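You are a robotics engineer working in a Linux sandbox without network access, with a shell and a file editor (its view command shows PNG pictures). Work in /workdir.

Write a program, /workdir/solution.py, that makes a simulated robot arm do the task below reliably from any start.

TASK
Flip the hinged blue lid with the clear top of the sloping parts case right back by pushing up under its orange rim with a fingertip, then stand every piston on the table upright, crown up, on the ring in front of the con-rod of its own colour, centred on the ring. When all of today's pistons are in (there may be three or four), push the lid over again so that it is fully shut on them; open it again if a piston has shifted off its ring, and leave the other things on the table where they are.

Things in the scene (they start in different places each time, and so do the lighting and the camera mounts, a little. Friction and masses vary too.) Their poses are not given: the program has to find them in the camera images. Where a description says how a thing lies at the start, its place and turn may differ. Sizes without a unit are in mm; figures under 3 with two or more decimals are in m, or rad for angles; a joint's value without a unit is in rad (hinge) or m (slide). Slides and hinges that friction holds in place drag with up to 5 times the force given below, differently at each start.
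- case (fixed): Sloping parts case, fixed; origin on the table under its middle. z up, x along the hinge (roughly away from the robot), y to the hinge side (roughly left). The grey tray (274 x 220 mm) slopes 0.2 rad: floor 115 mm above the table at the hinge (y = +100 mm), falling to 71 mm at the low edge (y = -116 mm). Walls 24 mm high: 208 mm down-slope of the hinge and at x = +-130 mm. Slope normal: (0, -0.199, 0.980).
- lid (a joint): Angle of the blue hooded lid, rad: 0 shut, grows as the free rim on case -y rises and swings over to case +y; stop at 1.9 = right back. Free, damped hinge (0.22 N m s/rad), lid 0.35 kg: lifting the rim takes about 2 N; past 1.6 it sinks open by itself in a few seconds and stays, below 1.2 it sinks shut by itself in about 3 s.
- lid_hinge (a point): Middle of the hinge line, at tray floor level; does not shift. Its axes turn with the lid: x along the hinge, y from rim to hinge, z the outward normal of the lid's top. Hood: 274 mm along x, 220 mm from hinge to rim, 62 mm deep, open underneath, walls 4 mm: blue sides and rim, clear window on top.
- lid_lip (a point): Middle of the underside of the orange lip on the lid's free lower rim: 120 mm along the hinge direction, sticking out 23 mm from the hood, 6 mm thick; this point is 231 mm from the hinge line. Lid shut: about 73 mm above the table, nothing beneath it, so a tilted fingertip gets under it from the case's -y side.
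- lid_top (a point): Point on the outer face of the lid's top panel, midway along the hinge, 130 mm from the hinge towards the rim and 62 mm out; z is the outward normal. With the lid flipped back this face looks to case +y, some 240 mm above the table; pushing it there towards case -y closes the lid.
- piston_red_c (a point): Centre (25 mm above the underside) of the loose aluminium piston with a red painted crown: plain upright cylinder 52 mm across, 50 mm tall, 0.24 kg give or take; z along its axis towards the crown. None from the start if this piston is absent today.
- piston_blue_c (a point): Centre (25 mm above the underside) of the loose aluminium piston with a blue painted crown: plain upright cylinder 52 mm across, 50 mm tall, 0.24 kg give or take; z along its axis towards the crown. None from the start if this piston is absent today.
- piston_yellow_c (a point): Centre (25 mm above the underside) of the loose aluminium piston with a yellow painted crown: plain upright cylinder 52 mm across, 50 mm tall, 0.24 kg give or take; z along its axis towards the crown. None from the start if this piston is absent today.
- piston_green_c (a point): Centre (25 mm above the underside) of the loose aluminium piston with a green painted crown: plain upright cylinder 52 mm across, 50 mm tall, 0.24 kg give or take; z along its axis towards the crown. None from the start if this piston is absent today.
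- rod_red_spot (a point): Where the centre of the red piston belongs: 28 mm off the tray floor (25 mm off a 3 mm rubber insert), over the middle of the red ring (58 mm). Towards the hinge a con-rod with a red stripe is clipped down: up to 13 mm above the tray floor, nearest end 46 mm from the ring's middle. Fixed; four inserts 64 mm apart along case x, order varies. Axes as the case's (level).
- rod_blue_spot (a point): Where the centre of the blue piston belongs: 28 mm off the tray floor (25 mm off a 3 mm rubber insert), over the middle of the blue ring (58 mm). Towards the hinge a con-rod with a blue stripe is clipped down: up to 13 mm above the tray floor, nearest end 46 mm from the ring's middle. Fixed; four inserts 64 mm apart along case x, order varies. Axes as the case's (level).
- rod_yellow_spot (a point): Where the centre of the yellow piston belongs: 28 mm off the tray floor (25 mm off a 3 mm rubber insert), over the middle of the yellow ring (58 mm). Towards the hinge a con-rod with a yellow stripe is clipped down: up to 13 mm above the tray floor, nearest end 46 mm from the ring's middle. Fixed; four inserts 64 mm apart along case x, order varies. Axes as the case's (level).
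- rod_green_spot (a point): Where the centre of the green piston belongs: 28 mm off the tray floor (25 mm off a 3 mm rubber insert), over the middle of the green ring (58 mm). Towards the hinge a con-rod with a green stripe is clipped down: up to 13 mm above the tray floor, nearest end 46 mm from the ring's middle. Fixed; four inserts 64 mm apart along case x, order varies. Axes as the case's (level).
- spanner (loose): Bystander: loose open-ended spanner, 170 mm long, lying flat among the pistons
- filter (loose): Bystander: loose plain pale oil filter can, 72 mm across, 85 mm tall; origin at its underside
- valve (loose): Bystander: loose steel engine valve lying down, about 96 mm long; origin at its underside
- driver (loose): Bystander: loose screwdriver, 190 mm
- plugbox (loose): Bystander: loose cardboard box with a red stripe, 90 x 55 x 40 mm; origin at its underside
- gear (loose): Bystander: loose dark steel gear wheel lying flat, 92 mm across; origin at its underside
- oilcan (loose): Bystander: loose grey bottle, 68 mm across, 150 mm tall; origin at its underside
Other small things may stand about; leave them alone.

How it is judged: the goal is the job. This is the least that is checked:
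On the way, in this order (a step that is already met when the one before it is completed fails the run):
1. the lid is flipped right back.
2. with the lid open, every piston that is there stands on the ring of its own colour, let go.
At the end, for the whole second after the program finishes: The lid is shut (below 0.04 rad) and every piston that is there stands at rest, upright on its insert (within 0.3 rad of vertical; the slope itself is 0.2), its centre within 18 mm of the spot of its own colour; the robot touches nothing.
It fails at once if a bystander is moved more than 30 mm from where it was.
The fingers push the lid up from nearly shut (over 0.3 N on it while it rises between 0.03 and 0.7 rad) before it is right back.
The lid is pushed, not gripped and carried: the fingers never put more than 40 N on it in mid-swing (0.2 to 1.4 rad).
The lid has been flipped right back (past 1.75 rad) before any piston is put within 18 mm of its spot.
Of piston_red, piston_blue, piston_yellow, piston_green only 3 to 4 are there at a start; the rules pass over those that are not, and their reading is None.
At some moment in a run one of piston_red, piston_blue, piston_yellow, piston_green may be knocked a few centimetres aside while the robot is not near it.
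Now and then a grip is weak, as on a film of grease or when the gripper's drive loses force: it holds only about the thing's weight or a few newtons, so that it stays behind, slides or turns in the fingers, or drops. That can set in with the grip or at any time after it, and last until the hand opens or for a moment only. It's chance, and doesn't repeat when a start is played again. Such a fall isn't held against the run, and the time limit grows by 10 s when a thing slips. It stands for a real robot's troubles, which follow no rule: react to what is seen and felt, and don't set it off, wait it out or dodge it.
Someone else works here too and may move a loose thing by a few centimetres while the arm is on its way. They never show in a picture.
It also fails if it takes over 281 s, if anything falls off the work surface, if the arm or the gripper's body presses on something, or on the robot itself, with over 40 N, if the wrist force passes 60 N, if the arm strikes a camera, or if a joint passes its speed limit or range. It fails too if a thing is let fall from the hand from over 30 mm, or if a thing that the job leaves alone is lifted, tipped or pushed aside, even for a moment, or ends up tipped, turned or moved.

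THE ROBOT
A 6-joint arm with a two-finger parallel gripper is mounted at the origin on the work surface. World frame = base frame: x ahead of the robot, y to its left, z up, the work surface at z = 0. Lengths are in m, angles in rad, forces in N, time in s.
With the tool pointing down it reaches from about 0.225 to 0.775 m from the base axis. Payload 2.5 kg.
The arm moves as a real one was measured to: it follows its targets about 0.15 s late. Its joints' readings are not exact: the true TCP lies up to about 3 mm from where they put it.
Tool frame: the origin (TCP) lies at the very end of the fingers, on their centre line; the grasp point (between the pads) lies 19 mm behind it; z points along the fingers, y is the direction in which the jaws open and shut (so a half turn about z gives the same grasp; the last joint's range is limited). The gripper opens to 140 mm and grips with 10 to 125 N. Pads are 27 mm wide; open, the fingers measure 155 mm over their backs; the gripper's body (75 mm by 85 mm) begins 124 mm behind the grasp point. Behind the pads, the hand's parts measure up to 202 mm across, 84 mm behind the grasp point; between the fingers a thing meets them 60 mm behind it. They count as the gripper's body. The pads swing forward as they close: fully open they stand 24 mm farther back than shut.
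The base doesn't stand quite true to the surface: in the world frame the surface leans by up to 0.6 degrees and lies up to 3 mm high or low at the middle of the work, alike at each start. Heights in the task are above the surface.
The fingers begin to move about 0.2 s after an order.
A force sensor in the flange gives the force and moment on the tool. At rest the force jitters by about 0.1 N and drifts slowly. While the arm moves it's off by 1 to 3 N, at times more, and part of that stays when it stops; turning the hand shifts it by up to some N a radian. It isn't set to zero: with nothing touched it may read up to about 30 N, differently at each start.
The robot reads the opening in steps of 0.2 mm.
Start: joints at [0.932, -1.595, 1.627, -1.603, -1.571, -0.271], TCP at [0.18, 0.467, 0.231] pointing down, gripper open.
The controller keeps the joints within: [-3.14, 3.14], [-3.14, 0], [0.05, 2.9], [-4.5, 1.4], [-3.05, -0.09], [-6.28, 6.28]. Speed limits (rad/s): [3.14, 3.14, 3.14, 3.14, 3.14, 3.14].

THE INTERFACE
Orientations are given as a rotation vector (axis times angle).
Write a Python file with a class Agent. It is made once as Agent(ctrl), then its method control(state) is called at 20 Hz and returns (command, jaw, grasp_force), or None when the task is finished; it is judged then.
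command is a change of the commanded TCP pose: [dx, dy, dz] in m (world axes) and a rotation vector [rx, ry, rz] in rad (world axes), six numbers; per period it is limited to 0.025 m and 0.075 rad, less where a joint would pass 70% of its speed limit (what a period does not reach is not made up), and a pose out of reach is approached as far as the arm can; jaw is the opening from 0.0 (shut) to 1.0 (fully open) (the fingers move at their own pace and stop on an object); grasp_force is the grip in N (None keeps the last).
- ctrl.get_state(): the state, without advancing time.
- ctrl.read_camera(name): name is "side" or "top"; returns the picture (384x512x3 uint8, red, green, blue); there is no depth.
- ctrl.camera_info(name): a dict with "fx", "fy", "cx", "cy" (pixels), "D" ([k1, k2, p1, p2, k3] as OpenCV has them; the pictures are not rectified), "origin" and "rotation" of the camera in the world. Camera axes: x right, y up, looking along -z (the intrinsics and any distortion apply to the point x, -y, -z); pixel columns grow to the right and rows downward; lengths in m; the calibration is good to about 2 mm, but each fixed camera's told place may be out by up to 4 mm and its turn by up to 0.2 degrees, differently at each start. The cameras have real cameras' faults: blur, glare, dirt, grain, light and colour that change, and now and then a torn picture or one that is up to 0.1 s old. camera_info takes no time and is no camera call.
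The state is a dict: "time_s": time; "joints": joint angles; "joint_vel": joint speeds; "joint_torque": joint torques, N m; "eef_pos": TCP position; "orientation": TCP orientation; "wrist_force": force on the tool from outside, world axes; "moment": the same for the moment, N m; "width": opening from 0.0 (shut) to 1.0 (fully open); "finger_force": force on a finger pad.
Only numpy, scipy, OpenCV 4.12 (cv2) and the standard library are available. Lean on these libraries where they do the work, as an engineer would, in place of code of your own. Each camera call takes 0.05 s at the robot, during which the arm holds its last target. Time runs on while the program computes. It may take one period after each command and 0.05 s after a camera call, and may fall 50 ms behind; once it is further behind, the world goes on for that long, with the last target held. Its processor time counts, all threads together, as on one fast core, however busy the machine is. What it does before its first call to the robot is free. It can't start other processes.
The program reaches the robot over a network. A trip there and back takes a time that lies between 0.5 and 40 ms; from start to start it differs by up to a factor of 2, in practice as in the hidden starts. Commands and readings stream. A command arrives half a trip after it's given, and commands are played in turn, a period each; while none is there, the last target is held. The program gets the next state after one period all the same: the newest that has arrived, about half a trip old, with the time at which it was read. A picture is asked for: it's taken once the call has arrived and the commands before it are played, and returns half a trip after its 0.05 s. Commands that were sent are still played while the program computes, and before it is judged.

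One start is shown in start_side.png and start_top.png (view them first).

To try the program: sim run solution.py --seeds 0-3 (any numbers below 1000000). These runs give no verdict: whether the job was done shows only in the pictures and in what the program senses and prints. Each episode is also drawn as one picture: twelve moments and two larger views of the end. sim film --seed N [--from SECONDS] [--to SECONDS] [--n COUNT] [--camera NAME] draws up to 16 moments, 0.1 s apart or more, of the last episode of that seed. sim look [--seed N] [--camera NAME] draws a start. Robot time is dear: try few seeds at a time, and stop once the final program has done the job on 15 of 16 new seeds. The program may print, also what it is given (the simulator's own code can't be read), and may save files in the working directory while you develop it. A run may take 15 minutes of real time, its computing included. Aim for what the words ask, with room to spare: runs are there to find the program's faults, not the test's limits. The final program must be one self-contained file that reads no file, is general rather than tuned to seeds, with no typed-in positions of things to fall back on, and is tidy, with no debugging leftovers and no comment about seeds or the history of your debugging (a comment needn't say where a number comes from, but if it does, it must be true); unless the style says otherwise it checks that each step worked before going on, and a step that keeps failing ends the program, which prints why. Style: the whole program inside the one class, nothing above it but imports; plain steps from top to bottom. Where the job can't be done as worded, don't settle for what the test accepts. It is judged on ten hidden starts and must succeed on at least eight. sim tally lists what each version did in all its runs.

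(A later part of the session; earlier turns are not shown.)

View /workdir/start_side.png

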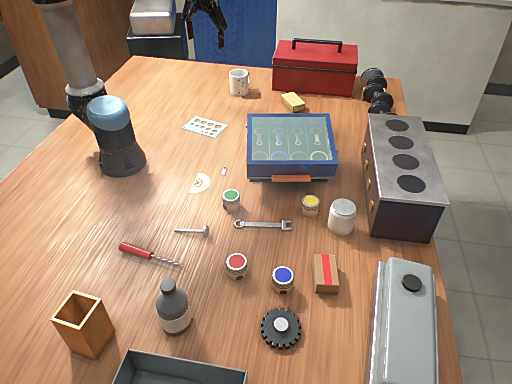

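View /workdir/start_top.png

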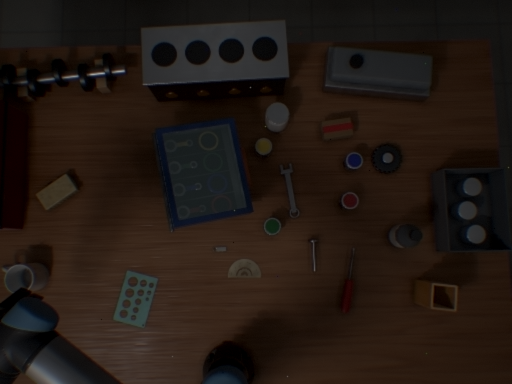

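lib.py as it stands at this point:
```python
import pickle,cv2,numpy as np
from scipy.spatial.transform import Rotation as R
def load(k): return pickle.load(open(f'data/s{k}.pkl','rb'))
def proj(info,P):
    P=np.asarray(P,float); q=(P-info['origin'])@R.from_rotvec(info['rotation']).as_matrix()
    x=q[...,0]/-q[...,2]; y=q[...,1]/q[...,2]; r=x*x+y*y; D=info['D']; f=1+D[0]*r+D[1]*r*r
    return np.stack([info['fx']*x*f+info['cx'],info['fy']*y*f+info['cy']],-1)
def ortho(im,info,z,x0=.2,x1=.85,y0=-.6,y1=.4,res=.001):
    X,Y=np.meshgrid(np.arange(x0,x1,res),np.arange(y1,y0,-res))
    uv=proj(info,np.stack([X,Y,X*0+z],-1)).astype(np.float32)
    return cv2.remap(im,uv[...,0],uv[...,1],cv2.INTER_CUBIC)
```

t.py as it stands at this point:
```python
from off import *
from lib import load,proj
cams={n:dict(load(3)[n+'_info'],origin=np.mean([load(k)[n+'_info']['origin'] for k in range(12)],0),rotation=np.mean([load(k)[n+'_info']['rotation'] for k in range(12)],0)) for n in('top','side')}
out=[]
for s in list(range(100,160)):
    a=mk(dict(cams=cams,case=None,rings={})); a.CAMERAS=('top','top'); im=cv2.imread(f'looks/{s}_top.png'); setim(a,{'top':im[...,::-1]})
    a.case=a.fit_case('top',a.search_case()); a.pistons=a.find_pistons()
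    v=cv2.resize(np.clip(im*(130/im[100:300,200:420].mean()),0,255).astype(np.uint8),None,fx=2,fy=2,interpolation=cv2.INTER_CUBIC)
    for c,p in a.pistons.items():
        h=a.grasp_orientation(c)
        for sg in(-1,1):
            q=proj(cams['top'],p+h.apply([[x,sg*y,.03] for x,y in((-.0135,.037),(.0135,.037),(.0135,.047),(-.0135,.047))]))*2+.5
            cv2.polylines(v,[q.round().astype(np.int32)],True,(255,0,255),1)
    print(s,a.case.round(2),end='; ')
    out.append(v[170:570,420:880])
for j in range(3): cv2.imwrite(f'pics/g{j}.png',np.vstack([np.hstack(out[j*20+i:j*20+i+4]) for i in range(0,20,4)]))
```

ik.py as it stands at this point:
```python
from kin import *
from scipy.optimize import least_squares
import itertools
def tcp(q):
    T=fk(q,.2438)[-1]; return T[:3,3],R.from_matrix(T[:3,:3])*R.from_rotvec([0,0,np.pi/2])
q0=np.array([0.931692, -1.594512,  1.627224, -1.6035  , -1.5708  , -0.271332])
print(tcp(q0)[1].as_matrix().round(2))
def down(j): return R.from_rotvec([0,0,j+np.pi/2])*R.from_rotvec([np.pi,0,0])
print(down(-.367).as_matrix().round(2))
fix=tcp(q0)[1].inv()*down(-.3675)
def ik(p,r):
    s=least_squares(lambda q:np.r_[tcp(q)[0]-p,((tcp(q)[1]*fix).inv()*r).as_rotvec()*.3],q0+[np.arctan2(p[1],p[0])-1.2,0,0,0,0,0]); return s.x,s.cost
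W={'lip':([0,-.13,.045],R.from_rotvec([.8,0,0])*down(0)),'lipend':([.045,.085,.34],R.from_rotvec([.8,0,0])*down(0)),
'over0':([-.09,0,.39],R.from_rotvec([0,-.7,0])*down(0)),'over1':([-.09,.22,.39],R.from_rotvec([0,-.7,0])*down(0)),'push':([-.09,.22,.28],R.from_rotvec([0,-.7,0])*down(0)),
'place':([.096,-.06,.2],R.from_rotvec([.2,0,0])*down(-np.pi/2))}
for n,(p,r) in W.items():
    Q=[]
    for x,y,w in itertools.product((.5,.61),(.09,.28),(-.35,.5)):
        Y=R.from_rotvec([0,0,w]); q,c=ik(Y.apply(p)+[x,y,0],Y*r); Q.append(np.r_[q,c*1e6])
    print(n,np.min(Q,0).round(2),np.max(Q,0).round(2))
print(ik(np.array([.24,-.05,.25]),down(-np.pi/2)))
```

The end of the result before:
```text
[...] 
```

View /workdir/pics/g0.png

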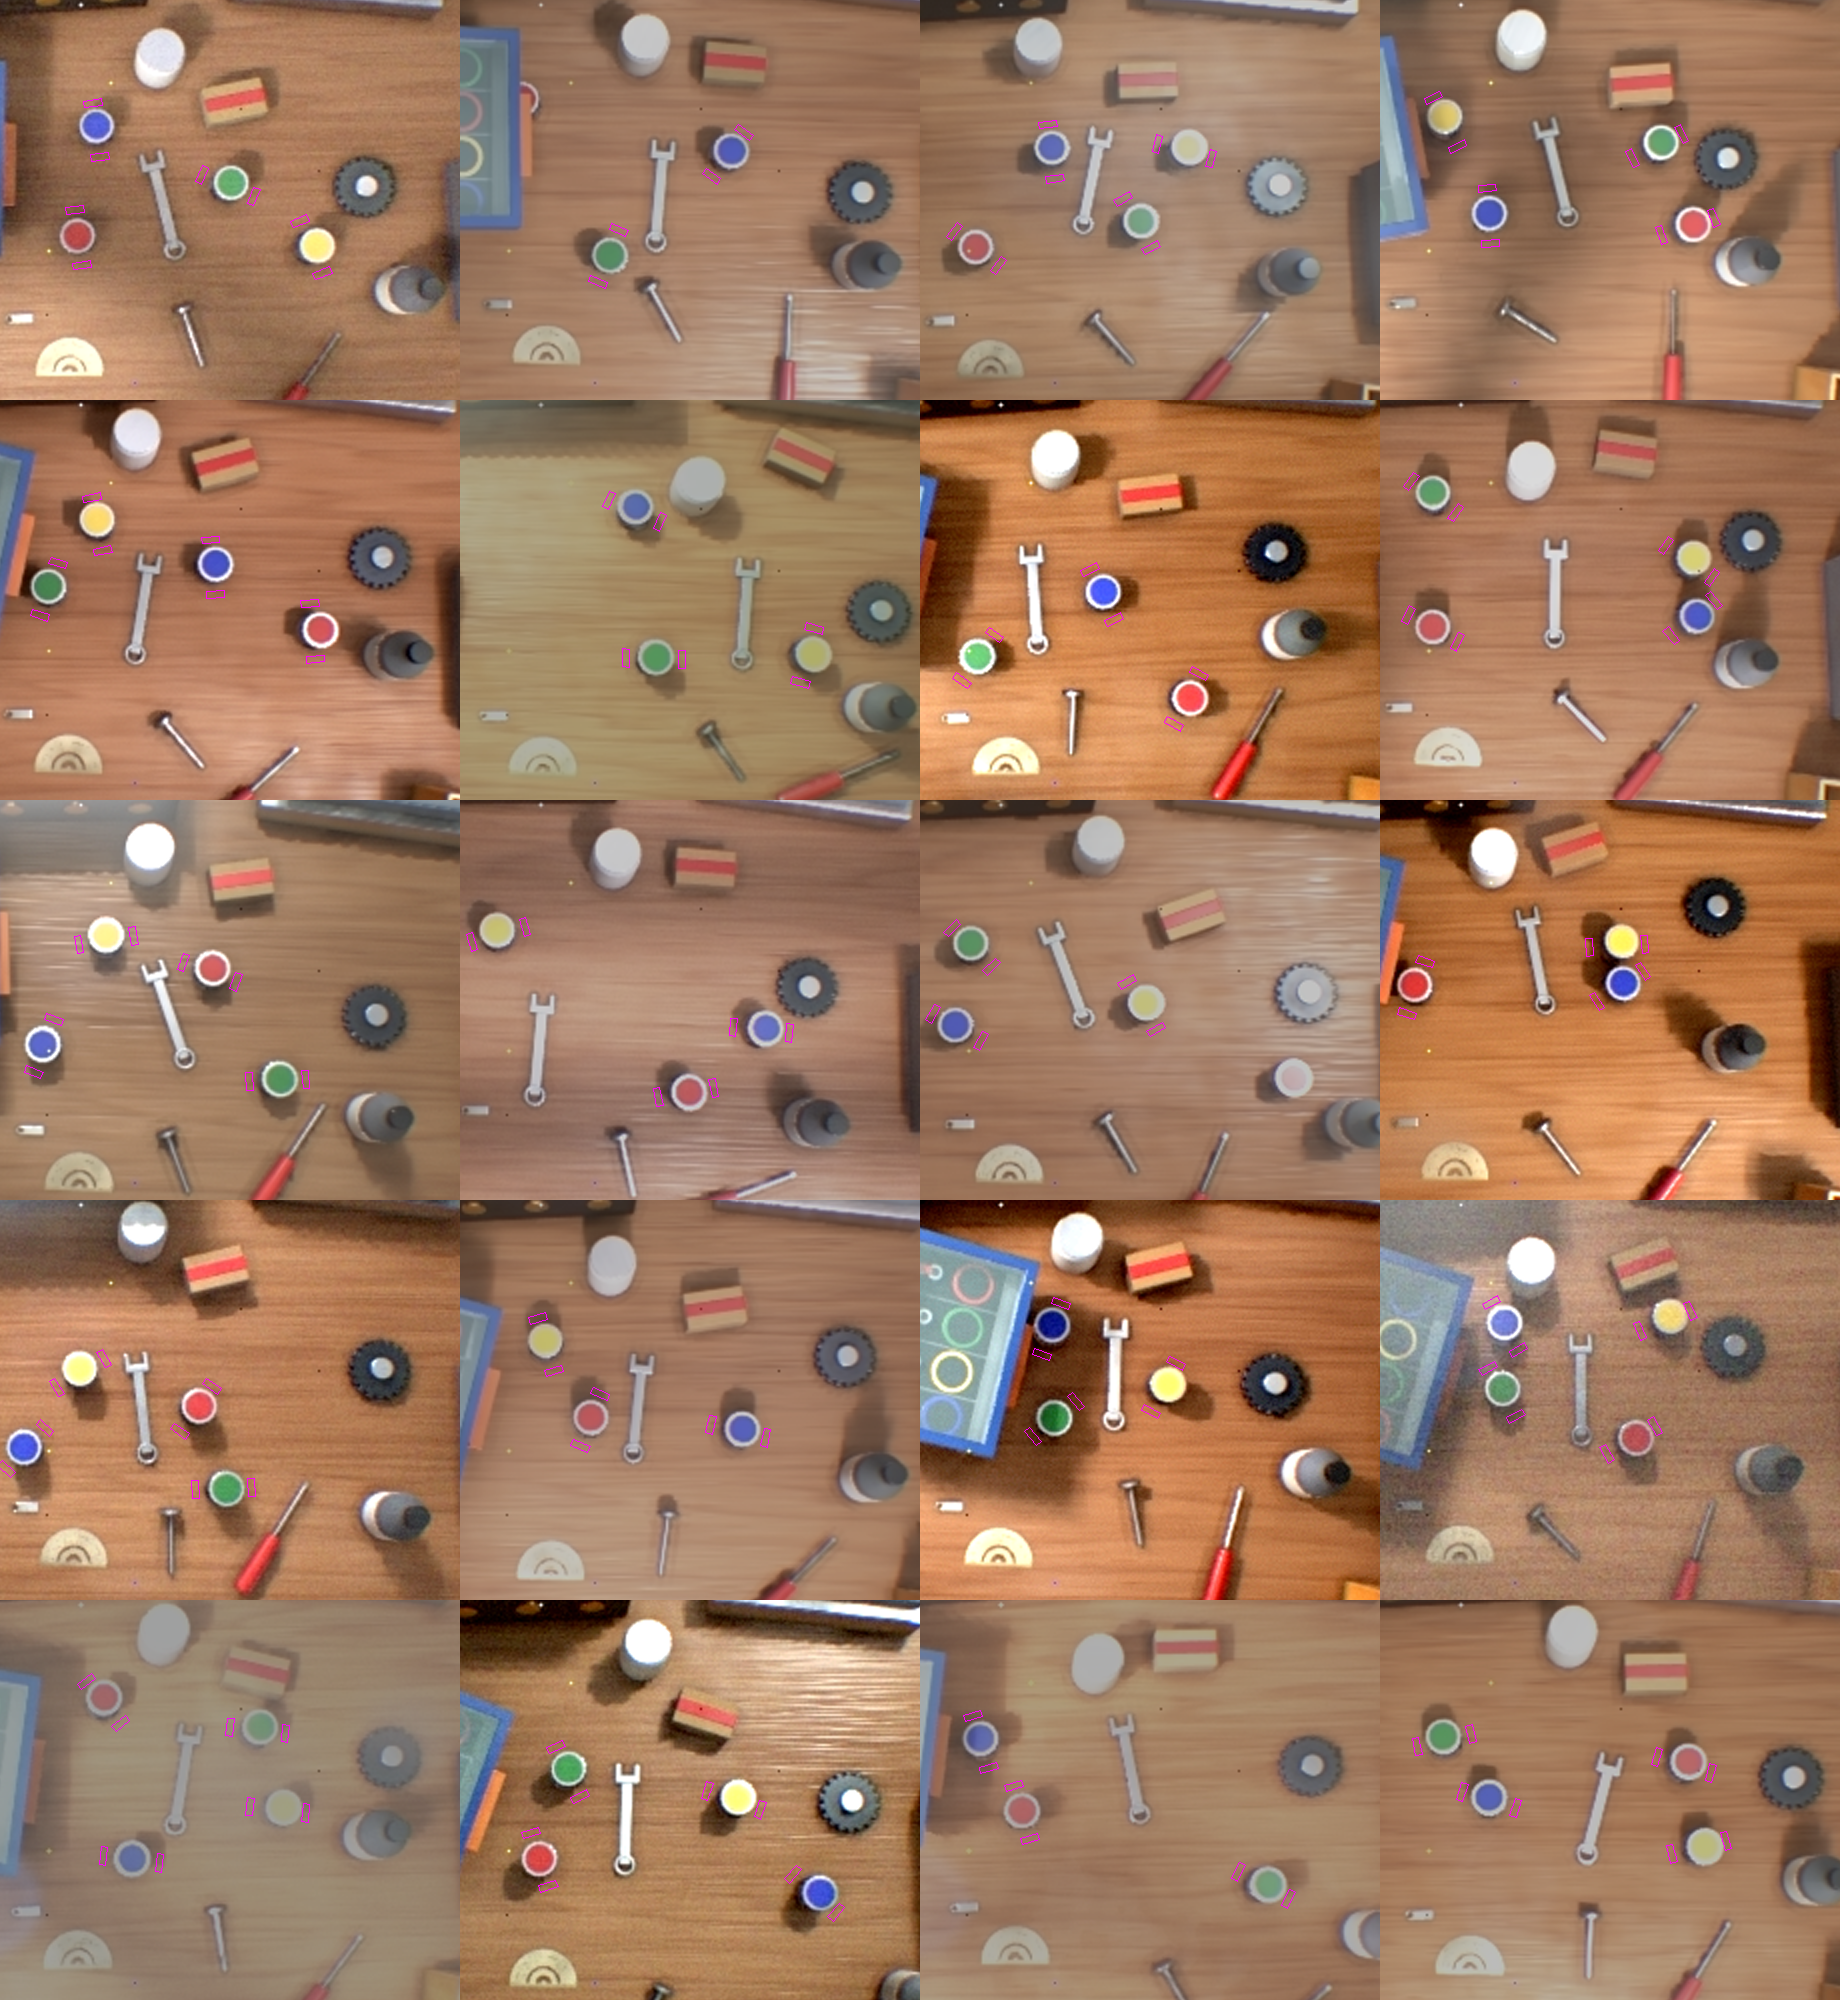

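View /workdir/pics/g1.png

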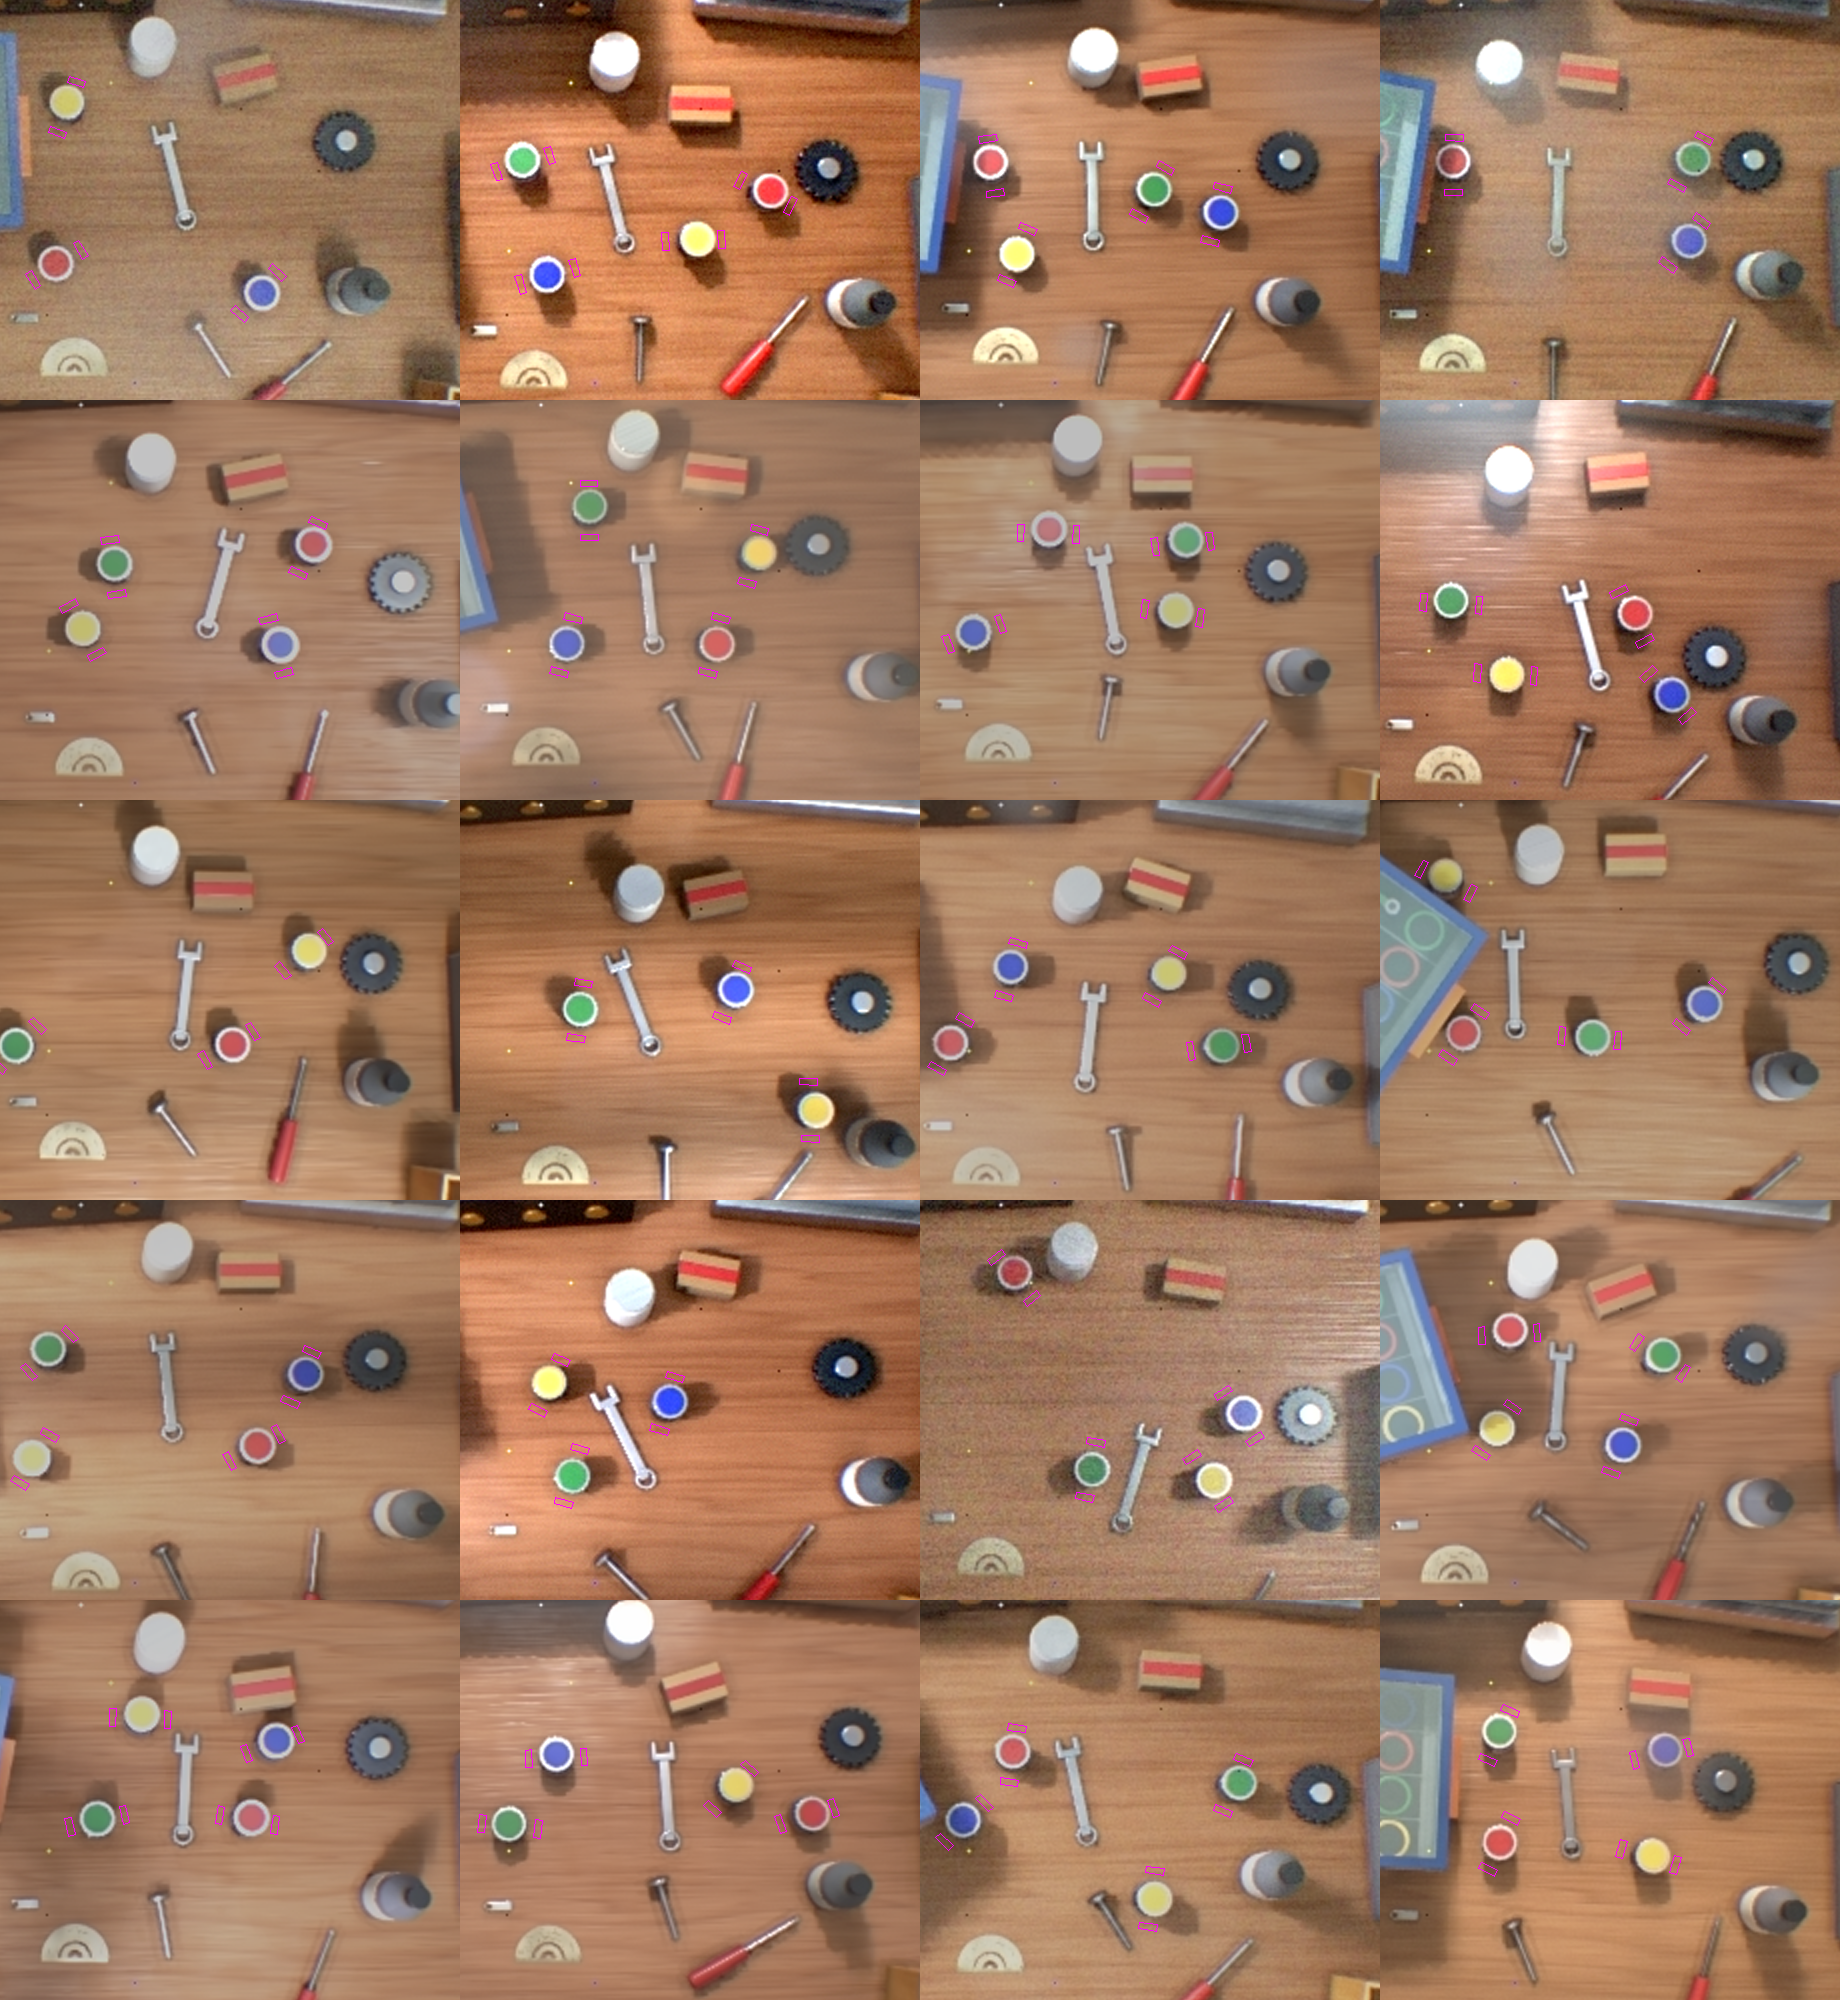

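```bash
cd /workdir; cat > t.py <<'E'
from lib import *
from scipy.optimize import least_squares
d=load(0)
for nm,t,s in (('block near-left top',(143,78),(367,113)),('block near-right top',(293,68),(376,205)),('block far-right',(290,11),(448,204)),('cover',(330,78),(386,262))):
    r=least_squares(lambda p:np.r_[proj(d['top_info'],p)-t,proj(d['side_info'],p)-s],[.8,0,.1]); print(nm,r.x.round(3),r.cost)
E
python3 t.py; python3 - <<'E'
s=open('/workdir/ik.py').read()
s=s[:s.index('for n,(p,r) in W')]+'''
C=[(.56,.33,.06),(.58,.27,-.3),(.56,.21,-.45),(.56,.09,-.6),(.46,.24,.13),(.56,.26,.56),(.6,.04,-.22),(.5,.17,0),(.57,.1,.4),(.5,.1,.5),(.6,.2,-.6)]
for n,(p,r) in W.items():
    Q=[]
    for x,y,w in C:
        Y=R.from_rotvec([0,0,w]); rr=R.from_rotvec([0,0,min(w,.1)]) if n[:3]=='lip' else Y
        q,c=ik(Y.apply(p)+[x,y,0],rr*r); Q.append(np.r_[q,c*1e6])
    print(n,np.min(Q,0).round(2),np.max(Q,0).round(2),np.array(Q)[:,2].round(2))
'''
import os,sys; os.chdir('/workdir'); sys.path.insert(0,'.'); exec(s)
E
```

```text
block near-left top [0.809 0.223 0.157] 0.35418765940473734
block near-right top [ 0.832 -0.19   0.136] 11.274806476201011
block far-right [ 0.993 -0.181  0.16 ] 1.0429919859081276
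cover [ 0.853 -0.306  0.05 ] 4.6169700141255605
[[-0.36 -0.93 -0.  ]
 [-0.93  0.36 -0.  ]
 [ 0.   -0.   -1.  ]]
[[ 0.36  0.93  0.  ]
 [ 0.93 -0.36 -0.  ]
 [ 0.    0.   -1.  ]]
lip [-0.9  -1.54  1.4  -2.43 -1.   -2.48  0.  ] [-0.31 -0.95  2.38 -1.44 -0.77 -1.59  0.  ] [1.83 2.16 2.32 2.31 1.98 1.57 1.71 1.91 1.4  1.59 2.38]
lipend [-0.42 -1.56  1.2  -2.09 -0.87 -2.18  0.  ] [ 0.06 -1.25  1.63 -1.06 -0.77 -0.99  0.  ] [1.22 1.44 1.59 1.63 1.5  1.34 1.21 1.44 1.2  1.42 1.57]
over0 [-0.83 -2.27  1.47 -2.17 -2.2  -2.82  0.  ] [ 0.61 -1.56  1.98 -1.4  -0.9  -0.51  0.  ] [1.76 1.61 1.63 1.72 1.98 1.89 1.9  1.98 1.9  1.89 1.47]
over1 [ 0.08 -2.4   0.65 -2.19 -2.24 -1.9   0.  ] [ 0.97 -0.96  2.03 -1.49 -1.31 -0.36  0.  ] [1.3  0.96 0.99 1.15 1.67 1.88 1.6  1.67 1.97 2.03 0.65]
push [ 0.08 -2.48  1.02 -2.48 -2.24 -1.9   0.  ] [ 0.97 -1.01  2.33 -1.81 -1.31 -0.36  0.  ] [1.56 1.26 1.29 1.43 1.93 2.15 1.85 1.94 2.25 2.33 1.02]
place [-0.36 -1.41  0.91 -1.78 -1.41 -0.67  0.  ] [ 0.11 -0.98  1.54 -1.41 -1.37  0.45  0.  ] [1.12 1.32 1.48 1.54 1.48 0.91 1.19 1.45 1.04 1.27 1.44]
```

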